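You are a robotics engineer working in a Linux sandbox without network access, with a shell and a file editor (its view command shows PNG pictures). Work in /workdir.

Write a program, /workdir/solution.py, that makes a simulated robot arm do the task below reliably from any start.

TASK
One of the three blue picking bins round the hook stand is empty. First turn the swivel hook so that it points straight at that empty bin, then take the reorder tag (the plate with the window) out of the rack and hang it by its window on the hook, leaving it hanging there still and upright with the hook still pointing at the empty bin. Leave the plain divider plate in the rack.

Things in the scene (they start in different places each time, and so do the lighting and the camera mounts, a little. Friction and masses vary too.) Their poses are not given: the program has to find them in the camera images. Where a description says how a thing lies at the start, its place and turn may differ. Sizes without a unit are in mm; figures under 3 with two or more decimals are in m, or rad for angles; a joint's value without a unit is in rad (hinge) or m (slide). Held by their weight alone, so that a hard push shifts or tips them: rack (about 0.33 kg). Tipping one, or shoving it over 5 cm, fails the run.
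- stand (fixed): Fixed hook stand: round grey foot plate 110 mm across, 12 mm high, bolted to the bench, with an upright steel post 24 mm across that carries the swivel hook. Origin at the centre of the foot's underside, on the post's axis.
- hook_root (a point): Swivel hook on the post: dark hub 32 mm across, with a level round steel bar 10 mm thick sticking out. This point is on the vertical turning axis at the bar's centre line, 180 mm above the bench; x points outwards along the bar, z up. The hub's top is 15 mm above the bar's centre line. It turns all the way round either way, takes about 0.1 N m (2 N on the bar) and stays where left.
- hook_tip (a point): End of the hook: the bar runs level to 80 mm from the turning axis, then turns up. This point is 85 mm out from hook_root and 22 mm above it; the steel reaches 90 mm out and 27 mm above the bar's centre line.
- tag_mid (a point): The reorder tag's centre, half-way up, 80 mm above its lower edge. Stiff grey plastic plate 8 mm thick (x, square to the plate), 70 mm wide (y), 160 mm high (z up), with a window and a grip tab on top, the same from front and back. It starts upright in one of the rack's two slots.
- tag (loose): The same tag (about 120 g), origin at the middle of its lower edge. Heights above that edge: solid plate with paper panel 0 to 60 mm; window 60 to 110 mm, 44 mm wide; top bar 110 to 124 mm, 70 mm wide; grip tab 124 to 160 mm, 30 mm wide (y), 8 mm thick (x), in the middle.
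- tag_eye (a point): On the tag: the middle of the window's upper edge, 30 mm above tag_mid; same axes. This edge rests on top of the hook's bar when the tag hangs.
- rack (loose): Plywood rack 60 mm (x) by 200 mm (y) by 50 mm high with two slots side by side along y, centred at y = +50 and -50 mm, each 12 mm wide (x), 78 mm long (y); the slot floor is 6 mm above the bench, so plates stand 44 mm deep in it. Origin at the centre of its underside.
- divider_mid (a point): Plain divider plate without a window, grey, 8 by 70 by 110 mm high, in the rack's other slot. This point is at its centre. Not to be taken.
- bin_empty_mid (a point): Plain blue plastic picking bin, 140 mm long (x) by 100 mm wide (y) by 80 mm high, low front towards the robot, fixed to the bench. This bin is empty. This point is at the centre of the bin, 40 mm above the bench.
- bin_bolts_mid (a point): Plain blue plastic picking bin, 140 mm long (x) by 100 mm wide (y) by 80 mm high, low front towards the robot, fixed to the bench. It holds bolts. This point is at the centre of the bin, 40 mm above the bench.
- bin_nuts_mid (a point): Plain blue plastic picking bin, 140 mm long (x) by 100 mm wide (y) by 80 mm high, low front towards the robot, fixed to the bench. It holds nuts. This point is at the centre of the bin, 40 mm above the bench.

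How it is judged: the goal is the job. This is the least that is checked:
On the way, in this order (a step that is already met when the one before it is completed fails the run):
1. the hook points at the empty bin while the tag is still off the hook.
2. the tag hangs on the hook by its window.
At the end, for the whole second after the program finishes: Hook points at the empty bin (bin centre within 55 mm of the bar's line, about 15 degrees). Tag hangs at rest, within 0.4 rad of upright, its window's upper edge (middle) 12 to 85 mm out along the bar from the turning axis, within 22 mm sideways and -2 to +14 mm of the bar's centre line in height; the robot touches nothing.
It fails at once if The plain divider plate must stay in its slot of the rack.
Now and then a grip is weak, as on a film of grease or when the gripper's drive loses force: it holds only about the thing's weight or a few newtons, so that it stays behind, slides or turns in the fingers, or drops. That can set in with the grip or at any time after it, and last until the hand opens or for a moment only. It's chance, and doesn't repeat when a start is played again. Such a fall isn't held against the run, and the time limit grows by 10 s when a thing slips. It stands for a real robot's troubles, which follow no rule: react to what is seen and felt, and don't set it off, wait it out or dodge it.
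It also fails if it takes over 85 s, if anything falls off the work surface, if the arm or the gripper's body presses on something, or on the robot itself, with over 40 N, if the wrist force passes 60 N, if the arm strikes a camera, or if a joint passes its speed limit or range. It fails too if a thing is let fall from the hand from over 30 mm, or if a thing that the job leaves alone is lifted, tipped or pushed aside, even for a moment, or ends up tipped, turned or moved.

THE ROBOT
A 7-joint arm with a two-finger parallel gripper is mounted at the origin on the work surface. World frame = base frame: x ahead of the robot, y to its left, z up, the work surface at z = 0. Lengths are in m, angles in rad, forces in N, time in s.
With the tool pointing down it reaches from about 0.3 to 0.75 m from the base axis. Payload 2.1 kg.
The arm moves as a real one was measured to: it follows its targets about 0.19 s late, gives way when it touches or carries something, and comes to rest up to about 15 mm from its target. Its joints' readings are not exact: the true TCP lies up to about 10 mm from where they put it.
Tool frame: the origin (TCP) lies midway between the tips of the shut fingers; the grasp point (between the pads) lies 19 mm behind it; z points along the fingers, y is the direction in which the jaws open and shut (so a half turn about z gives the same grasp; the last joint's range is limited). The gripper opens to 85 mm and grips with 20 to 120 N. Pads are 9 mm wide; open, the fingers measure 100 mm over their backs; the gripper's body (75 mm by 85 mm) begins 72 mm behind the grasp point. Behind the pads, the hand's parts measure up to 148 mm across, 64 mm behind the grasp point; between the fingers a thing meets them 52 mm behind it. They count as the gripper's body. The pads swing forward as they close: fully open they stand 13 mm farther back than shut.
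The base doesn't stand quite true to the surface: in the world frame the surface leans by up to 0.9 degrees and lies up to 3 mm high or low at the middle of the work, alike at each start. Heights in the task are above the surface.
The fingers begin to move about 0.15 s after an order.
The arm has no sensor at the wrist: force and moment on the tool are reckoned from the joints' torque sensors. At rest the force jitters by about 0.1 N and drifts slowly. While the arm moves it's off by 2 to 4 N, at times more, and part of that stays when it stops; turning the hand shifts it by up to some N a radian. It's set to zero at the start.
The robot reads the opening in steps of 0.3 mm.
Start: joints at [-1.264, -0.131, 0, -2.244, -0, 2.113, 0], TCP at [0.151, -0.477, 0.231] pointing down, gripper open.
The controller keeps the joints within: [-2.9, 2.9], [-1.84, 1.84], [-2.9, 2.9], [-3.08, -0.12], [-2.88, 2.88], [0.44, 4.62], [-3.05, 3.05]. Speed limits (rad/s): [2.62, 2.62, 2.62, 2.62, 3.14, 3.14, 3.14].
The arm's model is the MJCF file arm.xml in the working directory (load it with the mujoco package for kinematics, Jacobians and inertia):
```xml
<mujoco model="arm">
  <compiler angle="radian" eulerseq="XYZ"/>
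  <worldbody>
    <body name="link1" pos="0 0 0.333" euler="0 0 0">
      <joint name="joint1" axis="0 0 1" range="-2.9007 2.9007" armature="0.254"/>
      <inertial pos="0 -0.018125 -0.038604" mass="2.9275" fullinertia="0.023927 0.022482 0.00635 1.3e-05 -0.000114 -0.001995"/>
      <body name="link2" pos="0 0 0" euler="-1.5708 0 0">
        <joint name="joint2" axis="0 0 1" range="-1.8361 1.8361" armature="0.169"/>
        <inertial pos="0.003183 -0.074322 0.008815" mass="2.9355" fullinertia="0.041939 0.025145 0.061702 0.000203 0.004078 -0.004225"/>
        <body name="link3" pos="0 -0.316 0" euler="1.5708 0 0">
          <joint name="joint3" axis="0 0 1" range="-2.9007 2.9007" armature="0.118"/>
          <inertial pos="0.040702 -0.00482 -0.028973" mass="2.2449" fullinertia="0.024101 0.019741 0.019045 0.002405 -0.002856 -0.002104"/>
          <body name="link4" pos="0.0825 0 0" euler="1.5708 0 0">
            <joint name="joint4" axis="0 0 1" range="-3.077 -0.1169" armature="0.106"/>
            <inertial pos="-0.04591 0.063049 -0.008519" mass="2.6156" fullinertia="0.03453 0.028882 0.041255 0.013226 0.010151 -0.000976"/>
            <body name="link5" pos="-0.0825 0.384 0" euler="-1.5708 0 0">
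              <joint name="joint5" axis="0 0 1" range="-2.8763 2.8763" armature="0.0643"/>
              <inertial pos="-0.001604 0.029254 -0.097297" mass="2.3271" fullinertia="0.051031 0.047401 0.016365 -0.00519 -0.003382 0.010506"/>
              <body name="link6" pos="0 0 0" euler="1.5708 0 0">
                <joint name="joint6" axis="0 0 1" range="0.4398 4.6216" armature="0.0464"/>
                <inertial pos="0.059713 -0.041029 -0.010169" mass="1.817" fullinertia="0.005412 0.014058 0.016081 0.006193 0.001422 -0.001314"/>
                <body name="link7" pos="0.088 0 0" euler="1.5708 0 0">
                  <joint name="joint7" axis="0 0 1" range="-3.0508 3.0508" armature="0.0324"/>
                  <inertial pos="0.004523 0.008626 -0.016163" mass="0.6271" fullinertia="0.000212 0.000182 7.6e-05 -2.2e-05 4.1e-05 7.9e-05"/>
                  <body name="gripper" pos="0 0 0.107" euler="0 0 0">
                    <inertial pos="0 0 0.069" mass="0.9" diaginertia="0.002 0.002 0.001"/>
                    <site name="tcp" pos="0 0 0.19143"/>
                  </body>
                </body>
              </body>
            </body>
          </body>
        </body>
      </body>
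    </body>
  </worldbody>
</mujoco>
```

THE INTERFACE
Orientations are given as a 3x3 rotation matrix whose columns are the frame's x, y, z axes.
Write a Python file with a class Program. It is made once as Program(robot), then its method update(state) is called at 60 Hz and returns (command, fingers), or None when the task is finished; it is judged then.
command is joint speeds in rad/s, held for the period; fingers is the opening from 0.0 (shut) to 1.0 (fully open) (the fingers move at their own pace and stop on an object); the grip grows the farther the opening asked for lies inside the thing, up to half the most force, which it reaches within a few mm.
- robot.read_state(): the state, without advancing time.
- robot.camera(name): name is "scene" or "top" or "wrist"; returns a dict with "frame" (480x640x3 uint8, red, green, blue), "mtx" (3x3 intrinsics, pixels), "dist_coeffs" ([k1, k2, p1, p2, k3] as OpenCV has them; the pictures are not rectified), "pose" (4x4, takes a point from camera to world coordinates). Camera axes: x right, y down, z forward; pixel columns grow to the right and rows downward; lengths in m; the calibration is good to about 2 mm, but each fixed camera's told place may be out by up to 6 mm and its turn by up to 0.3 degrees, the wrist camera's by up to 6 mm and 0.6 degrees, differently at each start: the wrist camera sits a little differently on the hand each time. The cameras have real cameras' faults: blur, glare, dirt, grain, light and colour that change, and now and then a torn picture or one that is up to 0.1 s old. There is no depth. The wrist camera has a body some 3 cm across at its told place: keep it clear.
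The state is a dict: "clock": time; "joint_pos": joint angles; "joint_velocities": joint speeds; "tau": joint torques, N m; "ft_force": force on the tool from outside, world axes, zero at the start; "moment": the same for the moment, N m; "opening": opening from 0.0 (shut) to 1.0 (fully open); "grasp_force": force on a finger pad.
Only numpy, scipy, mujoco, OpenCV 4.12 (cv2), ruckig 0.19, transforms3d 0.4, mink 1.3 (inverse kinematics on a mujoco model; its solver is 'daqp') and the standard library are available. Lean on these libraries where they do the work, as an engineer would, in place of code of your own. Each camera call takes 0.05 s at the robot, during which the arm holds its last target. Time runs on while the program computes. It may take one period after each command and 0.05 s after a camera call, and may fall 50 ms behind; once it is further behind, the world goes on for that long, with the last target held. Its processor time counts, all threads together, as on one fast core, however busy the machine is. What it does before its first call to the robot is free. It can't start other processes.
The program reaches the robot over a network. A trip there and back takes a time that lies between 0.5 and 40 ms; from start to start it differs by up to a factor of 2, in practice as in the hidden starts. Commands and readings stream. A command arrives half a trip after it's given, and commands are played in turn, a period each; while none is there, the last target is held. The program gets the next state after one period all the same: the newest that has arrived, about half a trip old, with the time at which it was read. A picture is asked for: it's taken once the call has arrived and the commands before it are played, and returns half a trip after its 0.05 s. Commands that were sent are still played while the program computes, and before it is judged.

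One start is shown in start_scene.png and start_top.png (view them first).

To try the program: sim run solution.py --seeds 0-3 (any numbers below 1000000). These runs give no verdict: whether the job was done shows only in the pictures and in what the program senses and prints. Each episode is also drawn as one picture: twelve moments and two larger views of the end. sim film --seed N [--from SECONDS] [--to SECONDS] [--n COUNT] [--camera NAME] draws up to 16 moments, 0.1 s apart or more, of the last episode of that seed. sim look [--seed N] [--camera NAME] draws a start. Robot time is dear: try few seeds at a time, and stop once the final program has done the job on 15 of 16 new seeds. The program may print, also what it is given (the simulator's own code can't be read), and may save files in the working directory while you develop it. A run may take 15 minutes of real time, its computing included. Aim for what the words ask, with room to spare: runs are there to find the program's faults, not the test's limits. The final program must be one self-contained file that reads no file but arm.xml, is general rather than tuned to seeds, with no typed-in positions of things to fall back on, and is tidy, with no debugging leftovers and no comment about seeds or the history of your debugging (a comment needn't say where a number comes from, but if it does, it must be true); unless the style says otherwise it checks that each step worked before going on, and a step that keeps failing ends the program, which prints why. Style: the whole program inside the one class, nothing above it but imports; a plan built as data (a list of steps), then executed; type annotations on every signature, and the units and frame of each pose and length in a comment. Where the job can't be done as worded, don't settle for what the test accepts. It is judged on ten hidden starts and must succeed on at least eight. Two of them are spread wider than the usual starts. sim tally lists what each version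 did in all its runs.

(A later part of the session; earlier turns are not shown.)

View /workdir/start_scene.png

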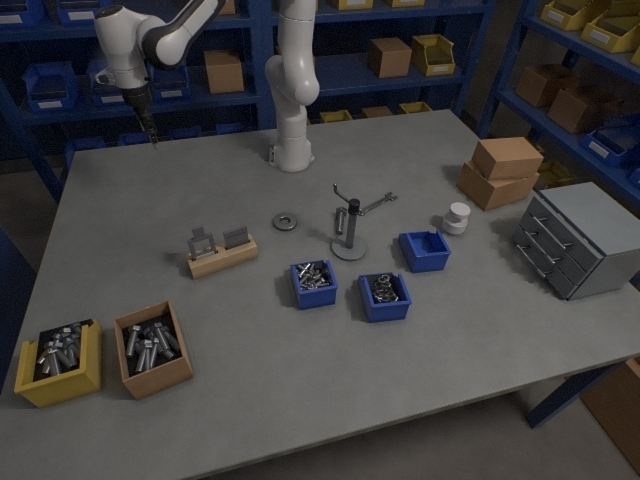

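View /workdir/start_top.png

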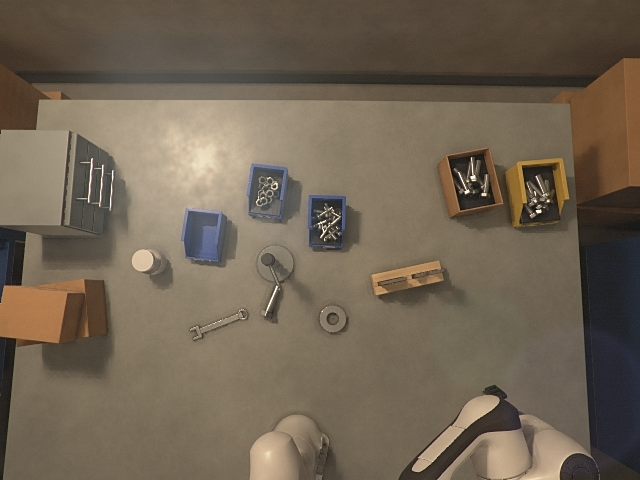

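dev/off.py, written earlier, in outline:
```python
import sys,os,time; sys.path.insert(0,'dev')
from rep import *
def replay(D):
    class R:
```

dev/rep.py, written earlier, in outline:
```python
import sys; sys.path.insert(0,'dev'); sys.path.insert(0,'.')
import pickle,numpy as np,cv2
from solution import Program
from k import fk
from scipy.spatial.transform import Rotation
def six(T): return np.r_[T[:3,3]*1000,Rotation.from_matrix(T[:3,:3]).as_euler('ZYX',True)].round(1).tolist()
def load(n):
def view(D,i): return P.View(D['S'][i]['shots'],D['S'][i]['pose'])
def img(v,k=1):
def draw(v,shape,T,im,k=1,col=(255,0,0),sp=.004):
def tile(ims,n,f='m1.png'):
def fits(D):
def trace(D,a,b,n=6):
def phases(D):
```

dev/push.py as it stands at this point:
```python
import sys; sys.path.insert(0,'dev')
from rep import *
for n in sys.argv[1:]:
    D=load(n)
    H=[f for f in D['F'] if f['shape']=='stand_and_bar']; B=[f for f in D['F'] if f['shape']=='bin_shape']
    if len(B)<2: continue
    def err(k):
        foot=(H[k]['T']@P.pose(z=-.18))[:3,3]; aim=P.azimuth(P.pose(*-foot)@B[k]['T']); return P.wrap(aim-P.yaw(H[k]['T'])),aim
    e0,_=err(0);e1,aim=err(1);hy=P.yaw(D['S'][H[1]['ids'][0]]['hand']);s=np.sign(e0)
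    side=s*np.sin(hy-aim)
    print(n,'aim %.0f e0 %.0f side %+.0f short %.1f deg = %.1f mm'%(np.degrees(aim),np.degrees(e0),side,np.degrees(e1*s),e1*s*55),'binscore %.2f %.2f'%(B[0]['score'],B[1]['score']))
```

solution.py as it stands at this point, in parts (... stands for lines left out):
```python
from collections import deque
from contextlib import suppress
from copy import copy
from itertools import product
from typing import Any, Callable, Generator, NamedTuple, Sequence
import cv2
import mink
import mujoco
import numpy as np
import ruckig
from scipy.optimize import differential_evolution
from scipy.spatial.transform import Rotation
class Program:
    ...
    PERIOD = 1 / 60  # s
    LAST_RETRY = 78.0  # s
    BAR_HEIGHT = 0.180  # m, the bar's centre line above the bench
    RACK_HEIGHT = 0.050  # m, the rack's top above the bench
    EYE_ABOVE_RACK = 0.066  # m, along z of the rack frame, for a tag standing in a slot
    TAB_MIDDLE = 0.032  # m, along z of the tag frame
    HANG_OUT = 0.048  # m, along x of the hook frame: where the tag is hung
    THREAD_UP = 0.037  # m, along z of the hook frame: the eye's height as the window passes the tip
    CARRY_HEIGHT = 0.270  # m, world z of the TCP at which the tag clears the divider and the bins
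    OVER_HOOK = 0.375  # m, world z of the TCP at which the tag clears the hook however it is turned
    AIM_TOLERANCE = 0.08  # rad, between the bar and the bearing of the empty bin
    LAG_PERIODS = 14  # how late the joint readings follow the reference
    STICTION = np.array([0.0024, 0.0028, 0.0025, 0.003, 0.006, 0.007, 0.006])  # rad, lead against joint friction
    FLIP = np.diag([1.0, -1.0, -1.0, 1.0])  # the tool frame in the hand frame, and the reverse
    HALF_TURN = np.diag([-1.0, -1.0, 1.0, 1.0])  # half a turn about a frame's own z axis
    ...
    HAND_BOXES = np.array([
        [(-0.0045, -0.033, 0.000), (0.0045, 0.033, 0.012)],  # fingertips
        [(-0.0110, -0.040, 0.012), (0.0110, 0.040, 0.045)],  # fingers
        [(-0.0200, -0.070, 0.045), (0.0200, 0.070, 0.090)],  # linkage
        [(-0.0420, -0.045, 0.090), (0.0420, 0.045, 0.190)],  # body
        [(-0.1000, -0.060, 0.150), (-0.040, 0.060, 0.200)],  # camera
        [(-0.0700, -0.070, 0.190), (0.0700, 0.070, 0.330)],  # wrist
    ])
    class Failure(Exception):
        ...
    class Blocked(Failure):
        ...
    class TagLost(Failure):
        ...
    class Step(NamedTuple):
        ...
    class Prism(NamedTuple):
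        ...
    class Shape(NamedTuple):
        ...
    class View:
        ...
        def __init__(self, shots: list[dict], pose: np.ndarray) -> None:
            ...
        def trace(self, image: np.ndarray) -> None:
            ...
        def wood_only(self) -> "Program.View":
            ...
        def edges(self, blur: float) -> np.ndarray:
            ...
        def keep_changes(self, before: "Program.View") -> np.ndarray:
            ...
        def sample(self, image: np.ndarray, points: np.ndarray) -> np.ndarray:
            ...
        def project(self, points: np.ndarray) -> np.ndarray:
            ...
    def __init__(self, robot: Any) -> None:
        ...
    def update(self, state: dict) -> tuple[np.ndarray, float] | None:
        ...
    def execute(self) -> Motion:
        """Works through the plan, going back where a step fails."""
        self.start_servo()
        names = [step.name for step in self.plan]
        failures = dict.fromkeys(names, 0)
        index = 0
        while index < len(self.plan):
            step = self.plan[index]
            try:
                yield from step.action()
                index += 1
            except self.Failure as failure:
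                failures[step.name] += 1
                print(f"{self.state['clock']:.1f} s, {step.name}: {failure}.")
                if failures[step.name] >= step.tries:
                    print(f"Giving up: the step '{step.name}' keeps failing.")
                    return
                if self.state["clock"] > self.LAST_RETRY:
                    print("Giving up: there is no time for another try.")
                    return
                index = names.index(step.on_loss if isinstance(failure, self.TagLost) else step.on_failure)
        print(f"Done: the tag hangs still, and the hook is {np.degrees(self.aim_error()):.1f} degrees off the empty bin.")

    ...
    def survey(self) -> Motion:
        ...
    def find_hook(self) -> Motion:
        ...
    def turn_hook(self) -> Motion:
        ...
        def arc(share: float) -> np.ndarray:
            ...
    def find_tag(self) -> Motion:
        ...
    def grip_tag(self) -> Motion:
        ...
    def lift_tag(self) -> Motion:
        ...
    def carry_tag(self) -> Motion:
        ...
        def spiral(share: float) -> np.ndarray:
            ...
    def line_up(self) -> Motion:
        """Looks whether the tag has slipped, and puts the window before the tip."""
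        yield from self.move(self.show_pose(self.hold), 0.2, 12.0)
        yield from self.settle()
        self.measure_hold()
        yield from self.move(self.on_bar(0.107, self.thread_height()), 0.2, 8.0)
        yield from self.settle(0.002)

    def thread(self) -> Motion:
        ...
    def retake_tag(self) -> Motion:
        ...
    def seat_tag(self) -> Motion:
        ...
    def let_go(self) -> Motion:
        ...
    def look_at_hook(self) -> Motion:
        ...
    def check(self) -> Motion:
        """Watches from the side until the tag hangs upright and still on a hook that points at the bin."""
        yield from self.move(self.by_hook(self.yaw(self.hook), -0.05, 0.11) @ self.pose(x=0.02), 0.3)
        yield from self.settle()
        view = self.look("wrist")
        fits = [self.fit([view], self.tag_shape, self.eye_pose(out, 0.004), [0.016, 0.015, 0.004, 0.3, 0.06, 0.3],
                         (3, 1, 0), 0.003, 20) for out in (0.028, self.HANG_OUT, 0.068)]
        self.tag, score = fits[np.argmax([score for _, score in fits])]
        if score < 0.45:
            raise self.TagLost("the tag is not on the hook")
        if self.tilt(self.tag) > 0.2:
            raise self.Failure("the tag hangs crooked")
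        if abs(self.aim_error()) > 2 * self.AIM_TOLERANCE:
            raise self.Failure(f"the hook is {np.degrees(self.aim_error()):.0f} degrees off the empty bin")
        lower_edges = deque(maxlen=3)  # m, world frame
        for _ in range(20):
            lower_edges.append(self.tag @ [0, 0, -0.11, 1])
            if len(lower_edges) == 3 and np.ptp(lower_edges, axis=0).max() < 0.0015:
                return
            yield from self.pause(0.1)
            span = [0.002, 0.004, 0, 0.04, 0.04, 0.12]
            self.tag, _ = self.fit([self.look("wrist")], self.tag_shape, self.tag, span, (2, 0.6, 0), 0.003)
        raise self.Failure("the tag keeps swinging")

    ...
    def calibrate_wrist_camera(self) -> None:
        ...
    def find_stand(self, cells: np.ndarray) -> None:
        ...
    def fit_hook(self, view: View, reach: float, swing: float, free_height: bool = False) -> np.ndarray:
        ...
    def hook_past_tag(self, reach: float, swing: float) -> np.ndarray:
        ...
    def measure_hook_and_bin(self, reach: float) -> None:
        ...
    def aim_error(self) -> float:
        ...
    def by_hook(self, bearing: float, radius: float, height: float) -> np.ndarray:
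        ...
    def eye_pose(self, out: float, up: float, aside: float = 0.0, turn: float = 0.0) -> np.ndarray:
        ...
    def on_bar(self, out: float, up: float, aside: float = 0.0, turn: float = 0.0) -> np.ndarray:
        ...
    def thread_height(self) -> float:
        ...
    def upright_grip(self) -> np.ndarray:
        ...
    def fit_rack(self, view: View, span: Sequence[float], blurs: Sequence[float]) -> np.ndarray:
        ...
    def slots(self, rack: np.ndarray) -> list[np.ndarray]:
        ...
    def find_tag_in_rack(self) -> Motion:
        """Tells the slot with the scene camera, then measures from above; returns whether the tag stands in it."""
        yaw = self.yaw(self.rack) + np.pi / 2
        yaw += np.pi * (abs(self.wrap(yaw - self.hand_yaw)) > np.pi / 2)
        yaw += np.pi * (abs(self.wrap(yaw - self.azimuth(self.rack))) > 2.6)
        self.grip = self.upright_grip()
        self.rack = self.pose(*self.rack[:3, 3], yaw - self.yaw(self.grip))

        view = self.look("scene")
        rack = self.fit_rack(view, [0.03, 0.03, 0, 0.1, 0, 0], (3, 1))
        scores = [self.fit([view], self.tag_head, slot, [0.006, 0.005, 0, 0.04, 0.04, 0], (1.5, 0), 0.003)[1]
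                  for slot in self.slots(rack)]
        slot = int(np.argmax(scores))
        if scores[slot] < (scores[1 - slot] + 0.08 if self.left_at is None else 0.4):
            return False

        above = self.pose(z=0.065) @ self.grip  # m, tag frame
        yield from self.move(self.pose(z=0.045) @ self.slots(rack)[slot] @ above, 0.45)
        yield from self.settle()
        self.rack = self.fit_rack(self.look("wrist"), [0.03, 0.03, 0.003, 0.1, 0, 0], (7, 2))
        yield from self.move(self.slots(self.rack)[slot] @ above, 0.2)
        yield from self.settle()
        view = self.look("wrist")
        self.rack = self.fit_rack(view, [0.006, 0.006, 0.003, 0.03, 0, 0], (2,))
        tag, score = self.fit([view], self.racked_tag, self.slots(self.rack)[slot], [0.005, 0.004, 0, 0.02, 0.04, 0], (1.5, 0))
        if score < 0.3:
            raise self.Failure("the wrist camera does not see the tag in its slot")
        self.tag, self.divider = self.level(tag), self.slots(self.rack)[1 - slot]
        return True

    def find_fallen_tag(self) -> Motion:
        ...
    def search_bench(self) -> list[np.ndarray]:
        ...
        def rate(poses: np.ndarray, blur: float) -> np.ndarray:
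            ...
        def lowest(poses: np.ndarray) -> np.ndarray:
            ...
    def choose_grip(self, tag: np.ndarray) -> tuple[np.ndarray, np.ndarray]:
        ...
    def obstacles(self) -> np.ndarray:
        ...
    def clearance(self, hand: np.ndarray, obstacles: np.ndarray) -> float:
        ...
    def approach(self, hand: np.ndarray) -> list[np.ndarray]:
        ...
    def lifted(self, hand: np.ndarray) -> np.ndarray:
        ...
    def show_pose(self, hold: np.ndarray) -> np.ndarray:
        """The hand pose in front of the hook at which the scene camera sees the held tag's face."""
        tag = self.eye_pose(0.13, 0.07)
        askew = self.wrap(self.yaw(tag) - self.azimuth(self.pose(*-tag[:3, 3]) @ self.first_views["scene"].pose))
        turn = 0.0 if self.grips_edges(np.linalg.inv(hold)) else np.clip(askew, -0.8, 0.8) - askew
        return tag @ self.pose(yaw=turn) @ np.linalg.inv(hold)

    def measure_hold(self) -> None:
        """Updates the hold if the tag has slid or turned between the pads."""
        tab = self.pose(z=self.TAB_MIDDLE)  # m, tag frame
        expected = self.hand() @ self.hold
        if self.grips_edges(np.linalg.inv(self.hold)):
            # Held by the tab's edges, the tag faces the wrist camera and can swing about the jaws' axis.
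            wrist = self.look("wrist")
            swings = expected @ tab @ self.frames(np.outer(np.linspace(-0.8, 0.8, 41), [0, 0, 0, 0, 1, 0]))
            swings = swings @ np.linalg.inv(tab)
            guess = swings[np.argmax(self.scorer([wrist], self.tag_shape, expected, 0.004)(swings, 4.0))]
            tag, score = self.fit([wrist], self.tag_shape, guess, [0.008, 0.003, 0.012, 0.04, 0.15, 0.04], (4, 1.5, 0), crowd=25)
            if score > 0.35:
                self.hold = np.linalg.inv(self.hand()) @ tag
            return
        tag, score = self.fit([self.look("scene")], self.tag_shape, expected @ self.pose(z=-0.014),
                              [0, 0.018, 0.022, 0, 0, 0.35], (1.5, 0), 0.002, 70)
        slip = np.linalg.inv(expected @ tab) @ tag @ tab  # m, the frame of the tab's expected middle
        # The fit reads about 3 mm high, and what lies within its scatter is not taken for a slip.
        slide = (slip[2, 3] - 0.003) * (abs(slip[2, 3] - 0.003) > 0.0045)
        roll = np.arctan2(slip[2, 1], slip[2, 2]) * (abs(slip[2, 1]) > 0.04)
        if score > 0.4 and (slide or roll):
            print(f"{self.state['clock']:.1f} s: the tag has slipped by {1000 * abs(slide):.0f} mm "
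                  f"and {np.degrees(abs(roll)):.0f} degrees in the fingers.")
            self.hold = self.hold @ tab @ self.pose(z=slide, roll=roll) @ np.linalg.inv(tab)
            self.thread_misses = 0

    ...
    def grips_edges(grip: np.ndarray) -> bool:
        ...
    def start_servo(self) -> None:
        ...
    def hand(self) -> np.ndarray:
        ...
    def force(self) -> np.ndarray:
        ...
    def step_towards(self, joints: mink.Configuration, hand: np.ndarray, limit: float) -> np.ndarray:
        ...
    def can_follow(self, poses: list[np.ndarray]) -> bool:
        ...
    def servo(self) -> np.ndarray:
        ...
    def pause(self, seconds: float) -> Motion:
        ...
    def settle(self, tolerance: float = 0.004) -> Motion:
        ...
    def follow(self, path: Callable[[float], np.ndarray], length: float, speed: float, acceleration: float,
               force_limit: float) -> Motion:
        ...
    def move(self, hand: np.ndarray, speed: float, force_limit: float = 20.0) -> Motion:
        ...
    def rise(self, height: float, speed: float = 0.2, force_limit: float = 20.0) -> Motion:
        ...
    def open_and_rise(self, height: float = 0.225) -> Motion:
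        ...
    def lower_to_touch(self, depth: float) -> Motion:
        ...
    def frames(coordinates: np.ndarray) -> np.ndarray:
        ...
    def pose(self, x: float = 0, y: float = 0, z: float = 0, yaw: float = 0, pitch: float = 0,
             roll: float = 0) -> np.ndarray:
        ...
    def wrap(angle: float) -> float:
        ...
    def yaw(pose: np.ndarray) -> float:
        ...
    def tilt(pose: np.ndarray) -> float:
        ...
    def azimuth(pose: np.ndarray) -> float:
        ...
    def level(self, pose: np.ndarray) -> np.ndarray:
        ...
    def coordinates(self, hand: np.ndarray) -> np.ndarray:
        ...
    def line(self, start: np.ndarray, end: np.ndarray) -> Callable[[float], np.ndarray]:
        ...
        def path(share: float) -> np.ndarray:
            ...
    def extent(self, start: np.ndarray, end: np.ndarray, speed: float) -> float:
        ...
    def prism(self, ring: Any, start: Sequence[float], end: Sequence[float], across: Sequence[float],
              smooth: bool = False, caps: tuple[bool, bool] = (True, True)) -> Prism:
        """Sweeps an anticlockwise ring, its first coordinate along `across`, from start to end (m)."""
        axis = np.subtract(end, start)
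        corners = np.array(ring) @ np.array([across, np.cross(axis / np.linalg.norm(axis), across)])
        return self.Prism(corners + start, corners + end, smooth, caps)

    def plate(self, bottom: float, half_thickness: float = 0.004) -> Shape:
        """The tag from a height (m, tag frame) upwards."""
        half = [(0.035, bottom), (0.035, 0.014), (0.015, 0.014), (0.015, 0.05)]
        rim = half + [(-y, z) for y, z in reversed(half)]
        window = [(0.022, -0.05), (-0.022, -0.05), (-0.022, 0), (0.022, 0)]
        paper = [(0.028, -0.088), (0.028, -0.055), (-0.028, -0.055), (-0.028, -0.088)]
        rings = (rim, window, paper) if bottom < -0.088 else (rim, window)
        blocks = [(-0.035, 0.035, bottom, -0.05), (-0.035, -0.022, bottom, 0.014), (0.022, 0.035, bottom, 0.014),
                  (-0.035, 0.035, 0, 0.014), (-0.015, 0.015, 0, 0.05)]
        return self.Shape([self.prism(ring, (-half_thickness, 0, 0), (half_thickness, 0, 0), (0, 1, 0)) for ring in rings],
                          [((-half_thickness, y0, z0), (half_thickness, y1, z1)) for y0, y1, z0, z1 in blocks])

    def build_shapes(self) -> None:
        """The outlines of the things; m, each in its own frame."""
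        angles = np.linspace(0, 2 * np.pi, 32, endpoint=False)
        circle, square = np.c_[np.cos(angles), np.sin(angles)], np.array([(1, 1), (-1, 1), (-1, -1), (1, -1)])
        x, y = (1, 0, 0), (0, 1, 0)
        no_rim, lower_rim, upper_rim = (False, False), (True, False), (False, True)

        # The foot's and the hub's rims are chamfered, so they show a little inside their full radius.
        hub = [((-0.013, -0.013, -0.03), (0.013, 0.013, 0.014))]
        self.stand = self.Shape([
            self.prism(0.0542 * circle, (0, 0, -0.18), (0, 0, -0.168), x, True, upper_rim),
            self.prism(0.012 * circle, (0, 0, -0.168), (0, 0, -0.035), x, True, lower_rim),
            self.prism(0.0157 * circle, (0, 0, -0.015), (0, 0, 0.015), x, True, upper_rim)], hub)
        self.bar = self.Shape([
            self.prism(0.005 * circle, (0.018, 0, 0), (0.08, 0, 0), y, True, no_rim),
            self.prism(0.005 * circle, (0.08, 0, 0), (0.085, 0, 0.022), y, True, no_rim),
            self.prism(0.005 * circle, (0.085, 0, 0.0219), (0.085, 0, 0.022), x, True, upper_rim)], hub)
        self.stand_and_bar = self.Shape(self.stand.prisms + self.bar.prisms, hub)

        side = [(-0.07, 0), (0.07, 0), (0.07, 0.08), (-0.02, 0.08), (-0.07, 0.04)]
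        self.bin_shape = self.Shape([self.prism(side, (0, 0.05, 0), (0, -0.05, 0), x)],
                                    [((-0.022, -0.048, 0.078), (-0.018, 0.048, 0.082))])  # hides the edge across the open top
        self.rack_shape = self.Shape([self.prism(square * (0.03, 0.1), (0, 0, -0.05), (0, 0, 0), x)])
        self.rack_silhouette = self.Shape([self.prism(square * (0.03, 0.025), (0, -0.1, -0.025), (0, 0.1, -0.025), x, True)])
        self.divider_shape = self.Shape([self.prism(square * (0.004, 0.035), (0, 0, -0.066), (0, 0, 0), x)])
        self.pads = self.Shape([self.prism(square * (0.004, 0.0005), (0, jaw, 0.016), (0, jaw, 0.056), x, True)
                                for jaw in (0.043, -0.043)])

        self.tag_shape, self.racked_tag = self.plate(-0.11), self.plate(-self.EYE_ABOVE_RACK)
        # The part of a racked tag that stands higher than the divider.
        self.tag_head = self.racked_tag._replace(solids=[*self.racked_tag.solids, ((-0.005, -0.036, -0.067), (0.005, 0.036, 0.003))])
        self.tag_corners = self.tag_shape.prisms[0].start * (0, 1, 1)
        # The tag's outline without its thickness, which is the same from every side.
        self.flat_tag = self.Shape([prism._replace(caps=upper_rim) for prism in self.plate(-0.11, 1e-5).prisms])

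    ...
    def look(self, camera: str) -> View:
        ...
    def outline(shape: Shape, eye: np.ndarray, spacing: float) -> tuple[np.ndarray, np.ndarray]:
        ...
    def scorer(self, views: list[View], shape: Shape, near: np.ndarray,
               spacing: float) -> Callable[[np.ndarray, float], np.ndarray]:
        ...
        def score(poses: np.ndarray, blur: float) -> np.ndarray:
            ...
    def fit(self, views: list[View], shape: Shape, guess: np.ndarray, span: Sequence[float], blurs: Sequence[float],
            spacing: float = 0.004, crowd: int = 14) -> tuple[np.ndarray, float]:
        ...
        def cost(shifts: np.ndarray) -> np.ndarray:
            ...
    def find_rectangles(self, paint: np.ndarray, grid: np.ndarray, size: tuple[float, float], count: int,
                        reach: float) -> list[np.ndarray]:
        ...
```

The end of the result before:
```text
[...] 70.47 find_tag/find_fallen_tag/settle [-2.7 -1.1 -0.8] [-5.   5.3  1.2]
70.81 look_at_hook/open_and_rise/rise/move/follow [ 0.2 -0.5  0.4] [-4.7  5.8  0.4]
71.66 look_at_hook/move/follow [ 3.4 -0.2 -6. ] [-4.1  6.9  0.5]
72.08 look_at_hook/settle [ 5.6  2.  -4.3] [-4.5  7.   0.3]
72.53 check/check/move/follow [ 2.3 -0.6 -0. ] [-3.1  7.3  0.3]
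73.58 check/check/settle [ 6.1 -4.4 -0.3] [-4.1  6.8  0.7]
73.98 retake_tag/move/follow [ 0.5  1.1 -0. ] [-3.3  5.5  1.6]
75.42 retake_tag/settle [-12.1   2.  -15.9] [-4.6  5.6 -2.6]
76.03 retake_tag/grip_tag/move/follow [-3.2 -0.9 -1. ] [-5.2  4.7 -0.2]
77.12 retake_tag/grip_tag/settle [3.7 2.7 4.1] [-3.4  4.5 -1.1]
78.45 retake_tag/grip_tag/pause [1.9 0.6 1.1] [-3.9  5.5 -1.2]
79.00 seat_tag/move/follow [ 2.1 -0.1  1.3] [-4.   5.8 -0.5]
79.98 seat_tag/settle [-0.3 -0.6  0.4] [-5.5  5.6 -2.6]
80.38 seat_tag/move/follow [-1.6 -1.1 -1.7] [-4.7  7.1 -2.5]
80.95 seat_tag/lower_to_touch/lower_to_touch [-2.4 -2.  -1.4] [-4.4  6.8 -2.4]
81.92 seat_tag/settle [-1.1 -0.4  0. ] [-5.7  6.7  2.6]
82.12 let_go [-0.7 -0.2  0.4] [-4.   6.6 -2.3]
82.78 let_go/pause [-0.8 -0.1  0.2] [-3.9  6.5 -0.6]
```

```bash
cd /workdir && OMP_NUM_THREADS=1 timeout 600 python dev/push.py 889001 967271 374332; cat > dev/stat.py <<'E'
import sys,glob; sys.path.insert(0,'dev')
from off import *
for f in sorted(glob.glob('data/r_*.pkl')):
    n=f[7:13]; D=load(n)
    try: Q=replay(D)
    except Exception as e: print(n,'x',e); continue
    h=Q.hook[:2,3]
    b=sorted([(round(np.degrees(np.arctan2(*(p[:2,3]-h)[::-1]))),round(1000*np.linalg.norm(p[:2,3]-h))) for p in Q.bins])
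    H=[x for x in D['F'] if x['shape']=='stand_and_bar']
    hold=[]
    for x in D['F']:
        if x['by']=='measure_hold':
            S=D['S'][x['ids'][0]]
            if S['cam']=='scene': hold.append((six(np.linalg.inv(S['hand']@S['hold'])@x['T'])[1:3],round(float(x['score']),2)))
    hang=[six(np.linalg.inv(P.level(D['S'][x['ids'][0]]['hook']))@x['T']) for x in D['F'][-1:] if x['by']=='check']
    print(n,'stand',(h*1000).round(),'bins',b,'rack',six(Q.rack)[:2],six(Q.rack)[3],'hook0',six(H[0]['T'])[3] if H else '','aim %.0f'%np.degrees(Q.aim),hold[:1],hang)
E
OMP_NUM_THREADS=1 timeout 900 python dev/stat.py
```

```text
889001 aim -52 e0 92 side +1 short 2.8 deg = 2.7 mm binscore 0.58 0.60
967271 aim -58 e0 171 side +1 short 6.1 deg = 5.9 mm binscore 0.59 0.62
374332 aim -52 e0 167 side +1 short -0.7 deg = -0.7 mm binscore 0.58 0.60
032527 stand [499. 150.] bins [(-56, 206), (7, 207), (70, 196)] rack [431.7, -209.9] 1.6 hook0 171.5 aim 70 [([-0.6, 4.3], 0.62)] [[47.6, -2.1, 0.2, -0.0, -0.0, -1.3]]
074064 stand [538.  53.] bins [(-40, 192), (11, 237), (80, 190)] rack [505.4, -289.2] 13.0 hook0 169.9 aim 80 [([0.6, 3.5], 0.43)] []
147751 stand [540.  31.] bins [(-53, 197), (6, 216), (54, 239)] rack [532.1, -407.8] 7.8 hook0 153.3 aim -54 [([3.0, 2.4], 0.67)] [[50.4, 0.3, 1.1, -0.8, -0.2, -1.1]]
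224075 stand [539.  77.] bins [(-50, 190), (7, 223), (54, 214)] rack [502.0, -320.8] 8.0 hook0 136.3 aim 7 [([0.0, 2.3], 0.77)] [[52.1, -1.3, 7.1, -0.4, -0.5, -1.4]]
226848 stand [526. -43.] bins [(-52, 207), (11, 253), (72, 204)] rack [476.4, -335.3] -9.3 hook0 178.6 aim 72 [([-3.0, 5.4], 0.61)] [[48.8, -4.0, -0.8, 0.8, 0.3, 2.3]]
241014 stand [503.  53.] bins [(-43, 223), (7, 224), (75, 188)] rack [485.4, -293.0] 13.5 hook0 144.1 aim 75 [] []
374332 stand [515. -13.] bins [(-50, 204), (6, 181), (71, 210)] rack [453.5, -333.6] -4.9 hook0 142.6 aim -50 [([4.0, -1.6], 0.66)] [[49.9, 2.3, 8.5, -2.9, -0.7, -2.7]]
449850 stand [497.  99.] bins [(-49, 211), (14, 205), (77, 191)] rack [437.2, -199.1] 11.7 hook0 -149.1 aim -47 [([2.1, 1.0], 0.73)] [[50.0, -0.6, 3.2, -1.0, -0.5, 0.2]]
460580 stand [518.  65.] bins [(-55, 202), (-1, 242), (64, 189)] rack [448.4, -370.4] -13.0 hook0 156.3 aim 64 [] []
478318 stand [507. 115.] bins [(-52, 202), (3, 208), (60, 214)] rack [414.7, -179.3] 10.0 hook0 174.5 aim 60 [([-2.5, 1.2], 0.7)] [[48.8, -2.9, -1.4, -0.1, 0.3, -0.8]]
494044 stand [510. 102.] bins [(-61, 208), (-2, 215), (54, 214)] rack [500.8, -251.3] -8.1 hook0 138.5 aim -2 [([2.2, 2.5], 0.69)] [[49.2, 1.3, 1.9, -0.2, -0.0, -0.9]]
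498884 stand [521.  50.] bins [(-45, 205), (6, 230), (70, 175)] rack [498.5, -296.9] -10.7 hook0 -137.9 aim -45 [] [[43.7, -5.6, 2.7, -19.5, 5.8, -13.7]]
536425 stand [538.  48.] bins [(-57, 224), (5, 218), (58, 221)] rack [486.5, -313.6] 11.9 hook0 177.5 aim 58 [] []
551410 stand [522.  -1.] bins [(-53, 219), (14, 194), (71, 208)] rack [475.8, -307.6] -10.0 hook0 131.3 aim 71 [([-2.3, 5.9], 0.5)] [[47.1, -1.7, 0.2, -0.2, 0.5, -0.4]]
586054 stand [516. -96.] bins [(-45, 204), (8, 196), (72, 190)] rack [420.6, -434.7] -1.1 hook0 150.3 aim 71 [([-2.2, 3.9], 0.62)] [[48.9, -1.6, 1.8, 0.0, 0.1, -1.6]]
745598 stand [532. 114.] bins [(-58, 194), (4, 218), (57, 191)] rack [477.9, -319.5] 12.4 hook0 160.0 aim 57 [([-0.6, 7.6], 0.63)] [[48.9, -0.8, 0.9, 0.2, -0.0, -1.0]]
780814 stand [491. 151.] bins [(-46, 202), (5, 225), (56, 229)] rack [400.3, -235.5] 10.7 hook0 134.0 aim -47 [] [[33.5, 4.2, 8.8, 23.2, 5.1, -0.2]]
791180 stand [475. 183.] bins [(-40, 215), (22, 205), (76, 213)] rack [409.0, -244.1] -6.3 hook0 169.8 aim 22 [] []
830746 stand [523.  73.] bins [(-37, 196), (19, 223), (74, 205)] rack [449.6, -237.8] 7.9 hook0 -156.3 aim 18 [([0.5, 1.2], 0.61)] [[51.5, -3.2, -0.1, 0.0, -0.5, -0.0]]
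858568 stand [523. -23.] bins [(-52, 191), (4, 192), (63, 212)] rack [503.8, -339.5] 7.3 hook0 162.5 aim 5 [([0.1, 3.4], 0.69)] [[50.5, -3.7, 0.6, -0.2, -0.2, -0.2]]
883452 stand [509.  92.] bins [(-49, 194), (9, 208), (54, 189)] rack [449.5, -285.7] -5.8 hook0 -172.8 aim -46 [([4.9, 2.2], 0.6)] []
889001 stand [541. 134.] bins [(-51, 219), (-1, 239), (56, 213)] rack [506.8, -209.7] 11.6 hook0 -144.6 aim -50 [([3.8, 7.6], 0.46)] []
898911 stand [518. 173.] bins [(-50, 195), (4, 227), (58, 227)] rack [431.7, -177.1] 12.6 hook0 -177.9 aim -49 [] [[50.1, -1.6, 7.8, -1.7, 0.1, 2.4]]
904984 stand [542.  66.] bins [(-42, 212), (20, 205), (75, 211)] rack [518.0, -293.1] 11.6 hook0 -162.1 aim 76 [] []
937535 stand [510. 149.] bins [(-56, 205), (-1, 210), (61, 207)] rack [466.9, -209.6] 0.8 hook0 -178.9 aim 61 [] []
967271 stand [532.  66.] bins [(-58, 177), (4, 223), (58, 201)] rack [483.1, -380.1] -4.1 hook0 129.3 aim -58 [] []
968651 stand [517. 163.] bins [(-54, 176), (3, 223), (54, 218)] rack [493.2, -215.0] 4.2 hook0 -176.2 aim -56 [([3.3, -6.7], 0.69)] [[49.2, 0.1, 1.6, 0.2, 0.2, 0.2]]
983792 stand [527.  29.] bins [(-45, 182), (13, 198), (74, 188)] rack [495.2, -356.5] -4.1 hook0 -142.2 aim -44 [] [[48.3, 2.3, 8.0, -0.1, 0.0, -2.8]]
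988151 stand [527. -12.] bins [(-51, 178), (13, 234), (66, 216)] rack [466.8, -343.0] 6.2 hook0 -174.9 aim -51 [([3.1, -0.5], 0.63)] [[49.2, 0.2, 6.0, -0.4, -1.0, -0.5]]
```

```bash
cd /workdir && cat > dev/ed.py <<'E'
s=open('solution.py').read()
def rep(a,b,n=1):
    global s
    assert s.count(a)==n,(s.count(a),a)
    s=s.replace(a,b)
rep('''        fits = [self.fit([view], self.tag_shape, self.eye_pose(out, 0.004), [0.016, 0.015, 0.004, 0.3, 0.06, 0.3],
                         (3, 1, 0), 0.003, 20) for out in (0.028, self.HANG_OUT, 0.068)]
''','''        # A crooked tag has slid sideways, so that its centre of mass, 45 mm below the eye, is under the bar.
        guesses = [self.eye_pose(out, -0.041) @ self.pose(roll=roll) @ self.pose(z=0.045)
                   for out in (0.028, self.HANG_OUT, 0.068) for roll in (0.0, -0.35, 0.35)]
        fits = [self.fit([view], self.tag_shape, guess, [0.016, 0.012, 0.005, 0.3, 0.06, 0.2], (3, 1, 0), 0.003, 20)
                for guess in guesses]
''')
rep('''        # The fit reads about 3 mm high, and what lies within its scatter is not taken for a slip.
        slide = (slip[2, 3] - 0.003) * (abs(slip[2, 3] - 0.003) > 0.0045)
''','''        # The fit reads about 3 mm high, and what lies within its scatter is not taken for a slip.
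        shift = slip[:3, 3] - (0, 0, 0.003)
        shift *= np.abs(shift) > 0.006
''')
rep('''        if score > 0.4 and (slide or roll):
            print(f"{self.state['clock']:.1f} s: the tag has slipped by {1000 * abs(slide):.0f} mm "
                  f"and {np.degrees(abs(roll)):.0f} degrees in the fingers.")
            self.hold = self.hold @ tab @ self.pose(z=slide, roll=roll) @ np.linalg.inv(tab)
''','''        if score > 0.4 and (shift.any() or roll):
            print(f"{self.state['clock']:.1f} s: the tag is {1000 * np.linalg.norm(shift):.0f} mm "
                  f"and {np.degrees(abs(roll)):.0f} degrees off its place in the fingers; allowing for that.")
            self.hold = self.hold @ tab @ self.pose(*shift, roll=roll) @ np.linalg.inv(tab)
''')
rep('''        print(f"Done: the tag hangs still, and the hook is {np.degrees(self.aim_error()):.1f} degrees off the empty bin.")''',
'''        print(f"Done: the tag hangs still; the hook is {np.degrees(abs(self.aim_error())):.1f} degrees off the bin.")''')
rep('''        tag, score = self.fit([view], self.racked_tag, self.slots(self.rack)[slot], [0.005, 0.004, 0, 0.02, 0.04, 0], (1.5, 0))
''','''        span = [0.005, 0.004, 0, 0.02, 0.04, 0]
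        tag, score = self.fit([view], self.racked_tag, self.slots(self.rack)[slot], span, (1.5, 0))
''')
rep('''            tag, score = self.fit([wrist], self.tag_shape, guess, [0.008, 0.003, 0.012, 0.04, 0.15, 0.04], (4, 1.5, 0), crowd=25)
''','''            span = [0.008, 0.003, 0.012, 0.04, 0.15, 0.04]
            tag, score = self.fit([wrist], self.tag_shape, guess, span, (4, 1.5, 0), crowd=25)
''')
rep('''        return self.Shape([self.prism(ring, (-half_thickness, 0, 0), (half_thickness, 0, 0), (0, 1, 0)) for ring in rings],
                          [((-half_thickness, y0, z0), (half_thickness, y1, z1)) for y0, y1, z0, z1 in blocks])
''','''        back, front = -thickness / 2, thickness / 2
        return self.Shape([self.prism(ring, (back, 0, 0), (front, 0, 0), (0, 1, 0)) for ring in rings],
                          [((back, y0, z0), (front, y1, z1)) for y0, y1, z0, z1 in blocks])
''')
rep("half_thickness: float = 0.004","thickness: float = 0.008")
rep("self.plate(-0.11, 1e-5)","self.plate(-0.11, 2e-5)")
rep('''        self.bin_shape = self.Shape([self.prism(side, (0, 0.05, 0), (0, -0.05, 0), x)],
                                    [((-0.022, -0.048, 0.078), (-0.018, 0.048, 0.082))])  # hides the edge across the open top
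''','''        mouth = ((-0.022, -0.048, 0.078), (-0.018, 0.048, 0.082))  # hides the edge across the open top
        self.bin_shape = self.Shape([self.prism(side, (0, 0.05, 0), (0, -0.05, 0), x)], [mouth])
''')
rep('''        self.rack_silhouette = self.Shape([self.prism(square * (0.03, 0.025), (0, -0.1, -0.025), (0, 0.1, -0.025), x, True)])
''','''        self.rack_silhouette = self.Shape([
            self.prism(square * (0.03, 0.025), (0, -0.1, -0.025), (0, 0.1, -0.025), x, True)])
''')
rep('''        self.tag_head = self.racked_tag._replace(solids=[*self.racked_tag.solids, ((-0.005, -0.036, -0.067), (0.005, 0.036, 0.003))])
''','''        lower_part = ((-0.005, -0.036, -0.067), (0.005, 0.036, 0.003))
        self.tag_head = self.Shape(self.racked_tag.prisms, [*self.racked_tag.solids, lower_part])
''')
open('solution.py','w').write(s)
E
python dev/ed.py; awk 'length>120{print FILENAME": "FNR": "length}' solution.py
cat > dev/chk.py <<'E'
import sys,glob,time; sys.path.insert(0,'dev')
from rep import *
for f in sorted(glob.glob('data/r_*.pkl')):
    n=f[7:13]; D=load(n)
    ids=[]
    for x in D['F']:
        if x['by']=='check' and x['shape']=='tag_shape' and len([y for y in D['F'] if y['ids']==x['ids']])==3 and x['ids'][0] not in ids: ids.append(x['ids'][0])
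    for i in ids:
        v=view(D,i);P.hook=D['S'][i]['hook'];t=time.process_time()
        G=[P.eye_pose(o,-.041)@P.pose(roll=r)@P.pose(z=.045) for o in(.028,.048,.068) for r in (0,-.35,.35)]
        F=[P.fit([v],P.tag_shape,g,[0.016,0.012,0.005,0.3,0.06,0.2],(3,1,0),.003,20) for g in G]
        T,s=F[np.argmax([s for _,s in F])]
        print(n,i,six(np.linalg.inv(P.level(P.hook))@T),'%.2f'%s,'old %.2f'%max(y['score'] for y in D['F'] if y['ids']==[i]),'%.1fs'%(time.process_time()-t))
E
OMP_NUM_THREADS=1 timeout 900 python dev/chk.py
```

```bash
cd /workdir && cat > dev/mock.py <<'E'
import sys; sys.path.insert(0,'dev')
from rep import *
from collections import deque
D=load('032527'); scene=[s for s in D['S'] if s['cam']=='scene'][0]['pose']; print('scene',scene[:3,3],'top',[s for s in D['S'] if s['cam']=='top'][0]['pose'][:3,3])
class V: pose=scene
class M(Program):
    def survey(s):
        yield from s.pause(.05)
        s.first_views={'scene':V}; s.hook=s.T['hook'].copy(); s.rack=s.T['rack'].copy(); s.aim=s.T['aim']; s.n=0
        s.hand_yaw = s.azimuth(s.hook) + s.wrap(2 * (s.aim + np.pi / 2 - s.azimuth(s.hook))) / 2
    def look(s,c): return None
    def measure_hook_and_bin(s,r):
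        if s.n: s.hook=s.pose(*s.hook[:3,3],s.aim)
        s.n+=1
    def fit_hook(s,*a): return s.hook
    def fit_rack(s,*a): return s.rack
    def measure_hold(s): pass
    def fit(s,v,sh,g,*a,**k):
        if sh is s.tag_head: return g,float(np.linalg.norm((g-s.T['tag'])[:3,3])<.02)
        return g,1.-s.tilt(g)
rng=np.random.default_rng(int(sys.argv[1]))
for k in range(int(sys.argv[2])):
    Q=M(None);u=rng.uniform
    r,a=u(.45,.62),np.radians(u(-25,35));h=Q.pose(r*np.cos(a),r*np.sin(a),.18,np.radians(u(90,270)))
    while 1:
        r2,a2=u(.38,.72),np.radians(u(-62,-10));rack=Q.pose(r2*np.cos(a2),r2*np.sin(a2),.05,np.radians(u(-40,40)))
        if np.linalg.norm((rack-h)[:2,3])>.26: break
    Q.T=dict(hook=h,rack=rack,aim=np.radians(u(-85,105)),tag=Q.slots(rack)[rng.integers(2)])
    q=np.array([-1.264,-0.131,0,-2.244,0,2.113,0]);buf=deque([q.copy()]*11,11);tg=q.copy();op=1.;worst=(0,'');Qs=[];vm=0;post=1
    for i in range(6000):
        g=Q.run;w=[]
        while g is not None and hasattr(g,'gi_code'): w.append(g.gi_code.co_name); g=g.gi_yieldfrom
        c=Q.update(dict(clock=i/60,joint_pos=buf[0].copy(),ft_force=np.zeros(3),opening=op,grasp_force=60))
        if c is None: break
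        tg=tg+c[0]/60;buf.append(tg.copy());op=max(c[1],.09);Qs.append(tg);vm=max(vm,abs(c[0]).max())
        e=np.linalg.norm(Q.reach_task.compute_error(Q.reference)*[1,1,1,.2,.2,.2])
        if e>worst[0]: worst=(e,'/'.join(w[1:]))
        if Q.hold is not None and w[1]=='carry_tag': post=min(post,np.linalg.norm((Q.goal@Q.hold-h)[:2,3]))
    Qs=np.array(Qs)
    if worst[0]>.004 or post<.125 or 1: print('t %.0f'%(i/60),'err %.1f'%(worst[0]*1000),worst[1][:28],'v %.1f'%vm,'post %.0f'%(post*1000),'q7 %.2f %.2f'%(Qs[:,6].min(),Qs[:,6].max()),'q4 %.2f %.2f'%(Qs[:,3].min(),Qs[:,3].max()),'| stand %.2f %.0f h0 %.0f aim %.0f rack %.2f %.0f yaw %.0f'%(r,np.degrees(a),np.degrees(Q.yaw(h)),np.degrees(Q.T['aim']),r2,np.degrees(a2),np.degrees(Q.yaw(rack))))
E
OMP_NUM_THREADS=1 timeout 1500 python dev/mock.py 0 60 | grep -v Done
```

```text
032527 12 [47.5, -2.0, 0.6, -0.0, -0.1, -1.3] 0.77 old 0.77 0.9s
147751 14 [50.4, 0.1, 1.0, -0.7, -0.1, -1.1] 0.80 old 0.80 0.9s
224075 12 [51.9, -1.5, 7.6, -0.4, -0.5, -1.3] 0.83 old 0.83 0.9s
226848 12 [48.6, -3.9, -0.2, 1.0, 0.3, 2.2] 0.78 old 0.78 0.9s
374332 11 [49.9, 2.2, 8.6, -2.8, -0.7, -2.6] 0.73 old 0.73 1.0s
449850 14 [50.0, -0.8, 2.9, -1.0, -0.4, 0.3] 0.69 old 0.69 0.9s
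478318 12 [49.2, -3.1, -2.5, -0.2, 0.3, -0.8] 0.77 old 0.76 0.9s
494044 10 [50.1, -0.4, 0.1, 0.3, 0.1, -1.1] 0.73 old 0.79 0.9s
551410 15 [47.4, -1.9, -0.8, -0.2, 0.6, -0.3] 0.75 old 0.75 0.9s
586054 12 [48.9, -1.6, 1.8, -0.0, 0.2, -1.6] 0.89 old 0.89 0.9s
745598 10 [48.2, -4.2, -0.9, -0.6, 0.1, -0.9] 0.72 old 0.90 0.9s
830746 12 [51.6, -3.3, -0.3, 0.0, -0.5, -0.1] 0.78 old 0.78 0.9s
858568 12 [50.5, -3.6, 0.7, -0.2, -0.2, -0.1] 0.72 old 0.72 1.0s
883452 13 [63.1, -30.2, -0.6, 18.7, -10.4, 9.9] 0.30 old 0.17 0.9s
889001 10 [71.3, -32.0, 0.7, 21.9, -10.0, 8.4] 0.28 old 0.13 0.9s
889001 17 [51.0, 18.4, -7.3, -0.8, 0.1, -24.9] 0.71 old 0.35 0.9s
889001 23 [51.0, 18.5, -7.0, -0.5, 0.1, -24.7] 0.72 old 0.63 1.0s
968651 14 [49.4, -0.1, 1.5, 0.2, 0.3, 0.1] 0.80 old 0.80 0.9s
988151 14 [49.4, 0.2, 5.6, -0.3, -0.9, -0.5] 0.74 old 0.73 0.9s
```

```text
scene [ 1.2681 -0.2992  0.9089] top [ 0.4303 -0.0651  1.2913]
t 42 err 0.0 find_tag/find_tag_in_rack/mo v 1.1 post 130 q7 -0.98 0.22 q4 -2.36 -1.60 | stand 0.56 -9 h0 97 aim -52 rack 0.67 -60 yaw 18
t 42 err 0.1 find_hook/move/follow v 1.3 post 130 q7 0.00 1.40 q4 -2.65 -1.65 | stand 0.54 -7 h0 166 aim 38 rack 0.39 -56 yaw 14
t 42 err 0.0 find_hook/move/follow v 1.3 post 129 q7 0.00 1.44 q4 -2.41 -0.93 | stand 0.55 -2 h0 -91 aim 46 rack 0.71 -26 yaw 12
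t 43 err 0.0 find_hook/move/follow v 1.6 post 130 q7 -0.02 1.94 q4 -2.75 -2.11 | stand 0.47 18 h0 -175 aim 92 rack 0.49 -37 yaw 31
t 43 err 77.6 find_tag/find_tag_in_rack/mo v 2.1 post 130 q7 -2.18 1.80 q4 -2.68 -1.96 | stand 0.51 9 h0 148 aim 84 rack 0.58 -44 yaw -9
t 40 err 0.0 find_tag/find_tag_in_rack/mo v 1.4 post 130 q7 -1.34 0.20 q4 -2.30 -1.67 | stand 0.56 -20 h0 -120 aim -74 rack 0.65 -50 yaw 30
t 42 err 0.1 find_hook/move/follow v 1.4 post 130 q7 0.00 1.55 q4 -2.50 -1.51 | stand 0.51 -16 h0 171 aim -8 rack 0.65 -50 yaw -36
t 43 err 0.0 find_hook/move/follow v 1.4 post 130 q7 -1.22 0.06 q4 -2.64 -1.85 | stand 0.47 10 h0 144 aim -16 rack 0.61 -52 yaw 35
t 43 err 0.0 carry_tag/follow v 1.3 post 130 q7 -0.04 1.86 q4 -2.73 -2.16 | stand 0.47 13 h0 -103 aim 95 rack 0.52 -30 yaw 40
t 43 err 0.1 find_hook/move/follow v 1.4 post 130 q7 0.00 1.71 q4 -2.52 -1.48 | stand 0.58 5 h0 -175 aim 50 rack 0.65 -40 yaw 19
t 42 err 36.8 find_tag/find_tag_in_rack/mo v 2.0 post 130 q7 -2.02 1.06 q4 -2.36 -1.58 | stand 0.61 -18 h0 -139 aim 84 rack 0.57 -49 yaw -21
t 42 err 0.1 find_hook/move/follow v 1.3 post 130 q7 0.00 1.33 q4 -2.68 -1.92 | stand 0.47 -8 h0 -164 aim 34 rack 0.48 -41 yaw 25
t 41 err 0.0 find_tag/find_tag_in_rack/mo v 1.3 post 130 q7 -0.82 0.44 q4 -2.35 -1.58 | stand 0.61 -3 h0 -171 aim -83 rack 0.66 -40 yaw 26
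t 42 err 34.5 find_tag/find_tag_in_rack/mo v 2.0 post 130 q7 -1.24 1.87 q4 -2.64 -1.64 | stand 0.46 14 h0 139 aim 79 rack 0.62 -13 yaw -30
t 42 err 0.0 carry_tag/follow v 1.3 post 130 q7 -0.04 1.48 q4 -2.72 -2.17 | stand 0.46 -2 h0 167 aim 82 rack 0.49 -48 yaw 29
t 43 err 0.1 find_hook/move/follow v 1.4 post 130 q7 0.00 2.16 q4 -2.73 -1.64 | stand 0.51 35 h0 147 aim 42 rack 0.44 -16 yaw 25
t 46 err 0.1 find_hook/move/follow v 1.6 post 130 q7 0.00 2.18 q4 -2.64 -1.00 | stand 0.61 31 h0 -135 aim 42 rack 0.67 -49 yaw -29
t 41 err 0.1 find_hook/move/follow v 1.3 post 130 q7 0.00 1.40 q4 -2.56 -1.76 | stand 0.48 -1 h0 -106 aim 15 rack 0.57 -32 yaw -24
t 43 err 0.0 find_tag/find_tag_in_rack/mo v 1.3 post 130 q7 -0.64 0.98 q4 -2.53 -1.70 | stand 0.54 -20 h0 -93 aim 101 rack 0.57 -62 yaw 22
t 44 err 0.1 carry_tag/follow v 1.6 post 130 q7 0.00 1.23 q4 -2.67 -0.88 | stand 0.50 -14 h0 -149 aim 56 rack 0.71 -58 yaw -0
t 42 err 0.0 carry_tag/follow v 1.3 post 130 q7 -0.01 1.57 q4 -2.72 -1.85 | stand 0.48 -2 h0 101 aim 81 rack 0.63 -57 yaw -8
t 45 err 12.9 find_tag/find_tag_in_rack/mo v 1.8 post 130 q7 -1.90 2.08 q4 -2.71 -1.42 | stand 0.61 21 h0 -105 aim 80 rack 0.42 -58 yaw -34
t 44 err 0.0 find_tag/find_tag_in_rack/mo v 1.2 post 130 q7 -1.55 0.46 q4 -2.49 -1.39 | stand 0.56 5 h0 119 aim 2 rack 0.61 -45 yaw 17
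t 43 err 0.1 carry_tag/follow v 1.8 post 130 q7 -0.05 0.97 q4 -2.40 -0.62 | stand 0.58 -19 h0 -166 aim 67 rack 0.72 -52 yaw 37
t 43 err 45.2 find_tag/find_tag_in_rack/mo v 2.1 post 130 q7 -1.18 2.11 q4 -2.64 -1.39 | stand 0.53 24 h0 -161 aim 74 rack 0.60 -14 yaw -35
t 41 err 0.1 find_hook/move/follow v 1.4 post 130 q7 -0.07 0.41 q4 -2.73 -1.99 | stand 0.51 35 h0 -129 aim -69 rack 0.55 -40 yaw 30
t 42 err 0.1 find_tag/find_tag_in_rack/mo v 1.5 post 130 q7 -1.66 0.00 q4 -2.61 -1.45 | stand 0.57 22 h0 -126 aim -16 rack 0.49 -21 yaw -22
t 41 err 0.1 find_hook/move/follow v 1.4 post 130 q7 0.00 1.43 q4 -2.47 -1.50 | stand 0.54 -18 h0 163 aim -4 rack 0.51 -58 yaw -2
t 42 err 0.1 carry_tag/follow v 1.6 post 130 q7 -0.01 1.77 q4 -2.57 -1.01 | stand 0.52 10 h0 112 aim 85 rack 0.70 -26 yaw 26
t 44 err 0.0 find_hook/move/follow v 1.3 post 130 q7 -0.07 1.93 q4 -2.75 -1.26 | stand 0.46 18 h0 -168 aim 104 rack 0.66 -34 yaw 25
t 40 err 6.5 find_tag/find_tag_in_rack/mo v 2.0 post 130 q7 -2.35 0.00 q4 -2.50 -1.75 | stand 0.51 -15 h0 161 aim -61 rack 0.64 -39 yaw 7
t 43 err 28.3 find_tag/find_tag_in_rack/mo v 2.0 post 130 q7 -2.26 1.17 q4 -2.64 -1.87 | stand 0.50 -14 h0 -115 aim 83 rack 0.55 -61 yaw -27
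t 44 err 0.1 find_hook/move/follow v 1.5 post 130 q7 0.00 1.83 q4 -2.69 -1.41 | stand 0.58 8 h0 130 aim 51 rack 0.57 -61 yaw 17
t 41 err 0.0 find_hook/move/follow v 1.4 post 129 q7 0.00 0.92 q4 -2.36 -1.01 | stand 0.55 -21 h0 134 aim 47 rack 0.69 -54 yaw 7
t 43 err 71.1 find_tag/find_tag_in_rack/mo v 2.1 post 129 q7 -1.96 1.40 q4 -2.72 -1.47 | stand 0.47 -6 h0 -141 aim 71 rack 0.69 -44 yaw -21
t 42 err 0.1 find_tag/find_tag_in_rack/mo v 1.3 post 130 q7 -2.54 0.00 q4 -2.41 -0.86 | stand 0.53 -10 h0 103 aim -10 rack 0.71 -56 yaw -4
t 45 err 0.1 find_tag/find_tag_in_rack/mo v 1.4 post 130 q7 -2.43 0.00 q4 -2.66 -1.50 | stand 0.49 20 h0 -154 aim 14 rack 0.63 -58 yaw -12
t 41 err 0.0 find_tag/find_tag_in_rack/mo v 1.1 post 130 q7 -1.82 0.00 q4 -2.57 -1.38 | stand 0.46 -13 h0 -100 aim -24 rack 0.70 -57 yaw -40
t 42 err 0.0 find_tag/find_tag_in_rack/mo v 1.5 post 130 q7 0.00 1.27 q4 -2.43 -1.37 | stand 0.62 -9 h0 -120 aim 51 rack 0.44 -32 yaw 37
t 42 err 0.1 find_tag/find_tag_in_rack/mo v 1.5 post 130 q7 -2.11 0.00 q4 -2.71 -1.49 | stand 0.55 34 h0 -119 aim -17 rack 0.64 -16 yaw 11
t 42 err 0.0 find_hook/move/follow v 1.3 post 128 q7 0.00 1.29 q4 -2.49 -1.75 | stand 0.54 -11 h0 -130 aim 47 rack 0.59 -40 yaw 9
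t 44 err 0.1 find_hook/move/follow v 1.3 post 130 q7 0.00 1.76 q4 -2.64 -1.45 | stand 0.57 6 h0 173 aim 47 rack 0.48 -50 yaw 16
t 43 err 0.1 find_hook/move/follow v 1.4 post 130 q7 -1.97 0.00 q4 -2.75 -1.79 | stand 0.48 33 h0 -149 aim 5 rack 0.56 -18 yaw -1
t 43 err 0.1 find_hook/move/follow v 1.4 post 130 q7 0.00 1.74 q4 -2.62 -1.78 | stand 0.48 18 h0 -118 aim 22 rack 0.61 -43 yaw 6
t 42 err 0.1 find_hook/move/follow v 1.3 post 129 q7 0.00 1.49 q4 -2.43 -1.18 | stand 0.61 -2 h0 120 aim 30 rack 0.45 -29 yaw 23
t 41 err 0.0 find_tag/find_tag_in_rack/mo v 1.3 post 130 q7 -0.82 0.55 q4 -2.67 -1.97 | stand 0.47 5 h0 -123 aim -49 rack 0.45 -58 yaw 4
t 42 err 0.1 find_tag/find_tag_in_rack/mo v 1.4 post 130 q7 -2.17 0.00 q4 -2.67 -1.91 | stand 0.46 21 h0 -122 aim -16 rack 0.52 -47 yaw -18
t 42 err 0.1 find_hook/move/follow v 1.5 post 130 q7 0.00 1.35 q4 -2.40 -1.44 | stand 0.54 -4 h0 -155 aim 34 rack 0.61 -33 yaw -9
t 42 err 25.3 find_tag/find_tag_in_rack/mo v 2.0 post 130 q7 -1.93 1.44 q4 -2.71 -1.82 | stand 0.55 -5 h0 145 aim 100 rack 0.38 -37 yaw -25
t 43 err 0.1 find_tag/find_tag_in_rack/mo v 1.8 post 130 q7 -1.81 1.87 q4 -2.50 -1.47 | stand 0.61 11 h0 -177 aim 93 rack 0.66 -28 yaw -20
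t 42 err 37.1 find_tag/find_tag_in_rack/mo v 2.1 post 129 q7 -2.45 0.00 q4 -2.70 -1.97 | stand 0.52 21 h0 -180 aim -58 rack 0.44 -47 yaw 6
t 43 err 65.0 find_tag/find_tag_in_rack/mo v 2.1 post 130 q7 -1.93 2.05 q4 -2.64 -1.97 | stand 0.52 21 h0 -159 aim 105 rack 0.49 -25 yaw -1
t 43 err 0.1 find_tag/find_tag_in_rack/mo v 1.4 post 130 q7 -2.30 0.00 q4 -2.71 -1.26 | stand 0.58 25 h0 137 aim 12 rack 0.43 -52 yaw -5
t 42 err 45.8 find_tag/find_tag_in_rack/mo v 2.1 post 129 q7 -2.40 0.08 q4 -2.63 -1.74 | stand 0.58 27 h0 147 aim -57 rack 0.55 -31 yaw 18
t 43 err 0.1 find_tag/find_tag_in_rack/mo v 1.3 post 130 q7 -2.19 0.00 q4 -2.62 -1.21 | stand 0.50 19 h0 -168 aim -27 rack 0.69 -39 yaw -7
t 41 err 0.1 find_hook/move/follow v 1.4 post 130 q7 0.00 1.72 q4 -2.65 -1.44 | stand 0.56 -9 h0 -115 aim 17 rack 0.43 -56 yaw -34
t 41 err 0.1 find_tag/find_tag_in_rack/mo v 1.5 post 130 q7 -1.74 0.00 q4 -2.67 -1.86 | stand 0.48 23 h0 94 aim -17 rack 0.51 -37 yaw -23
t 43 err 0.1 find_hook/move/follow v 1.4 post 130 q7 0.00 2.07 q4 -2.70 -1.69 | stand 0.50 31 h0 165 aim 40 rack 0.51 -30 yaw 13
t 40 err 0.1 find_tag/find_tag_in_rack/mo v 1.6 post 130 q7 -1.70 0.00 q4 -2.64 -1.56 | stand 0.46 10 h0 -138 aim -69 rack 0.65 -31 yaw -30
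t 42 err 0.1 find_hook/move/follow v 1.4 post 130 q7 0.00 1.75 q4 -2.41 -1.27 | stand 0.61 3 h0 -109 aim 50 rack 0.54 -23 yaw -1
```

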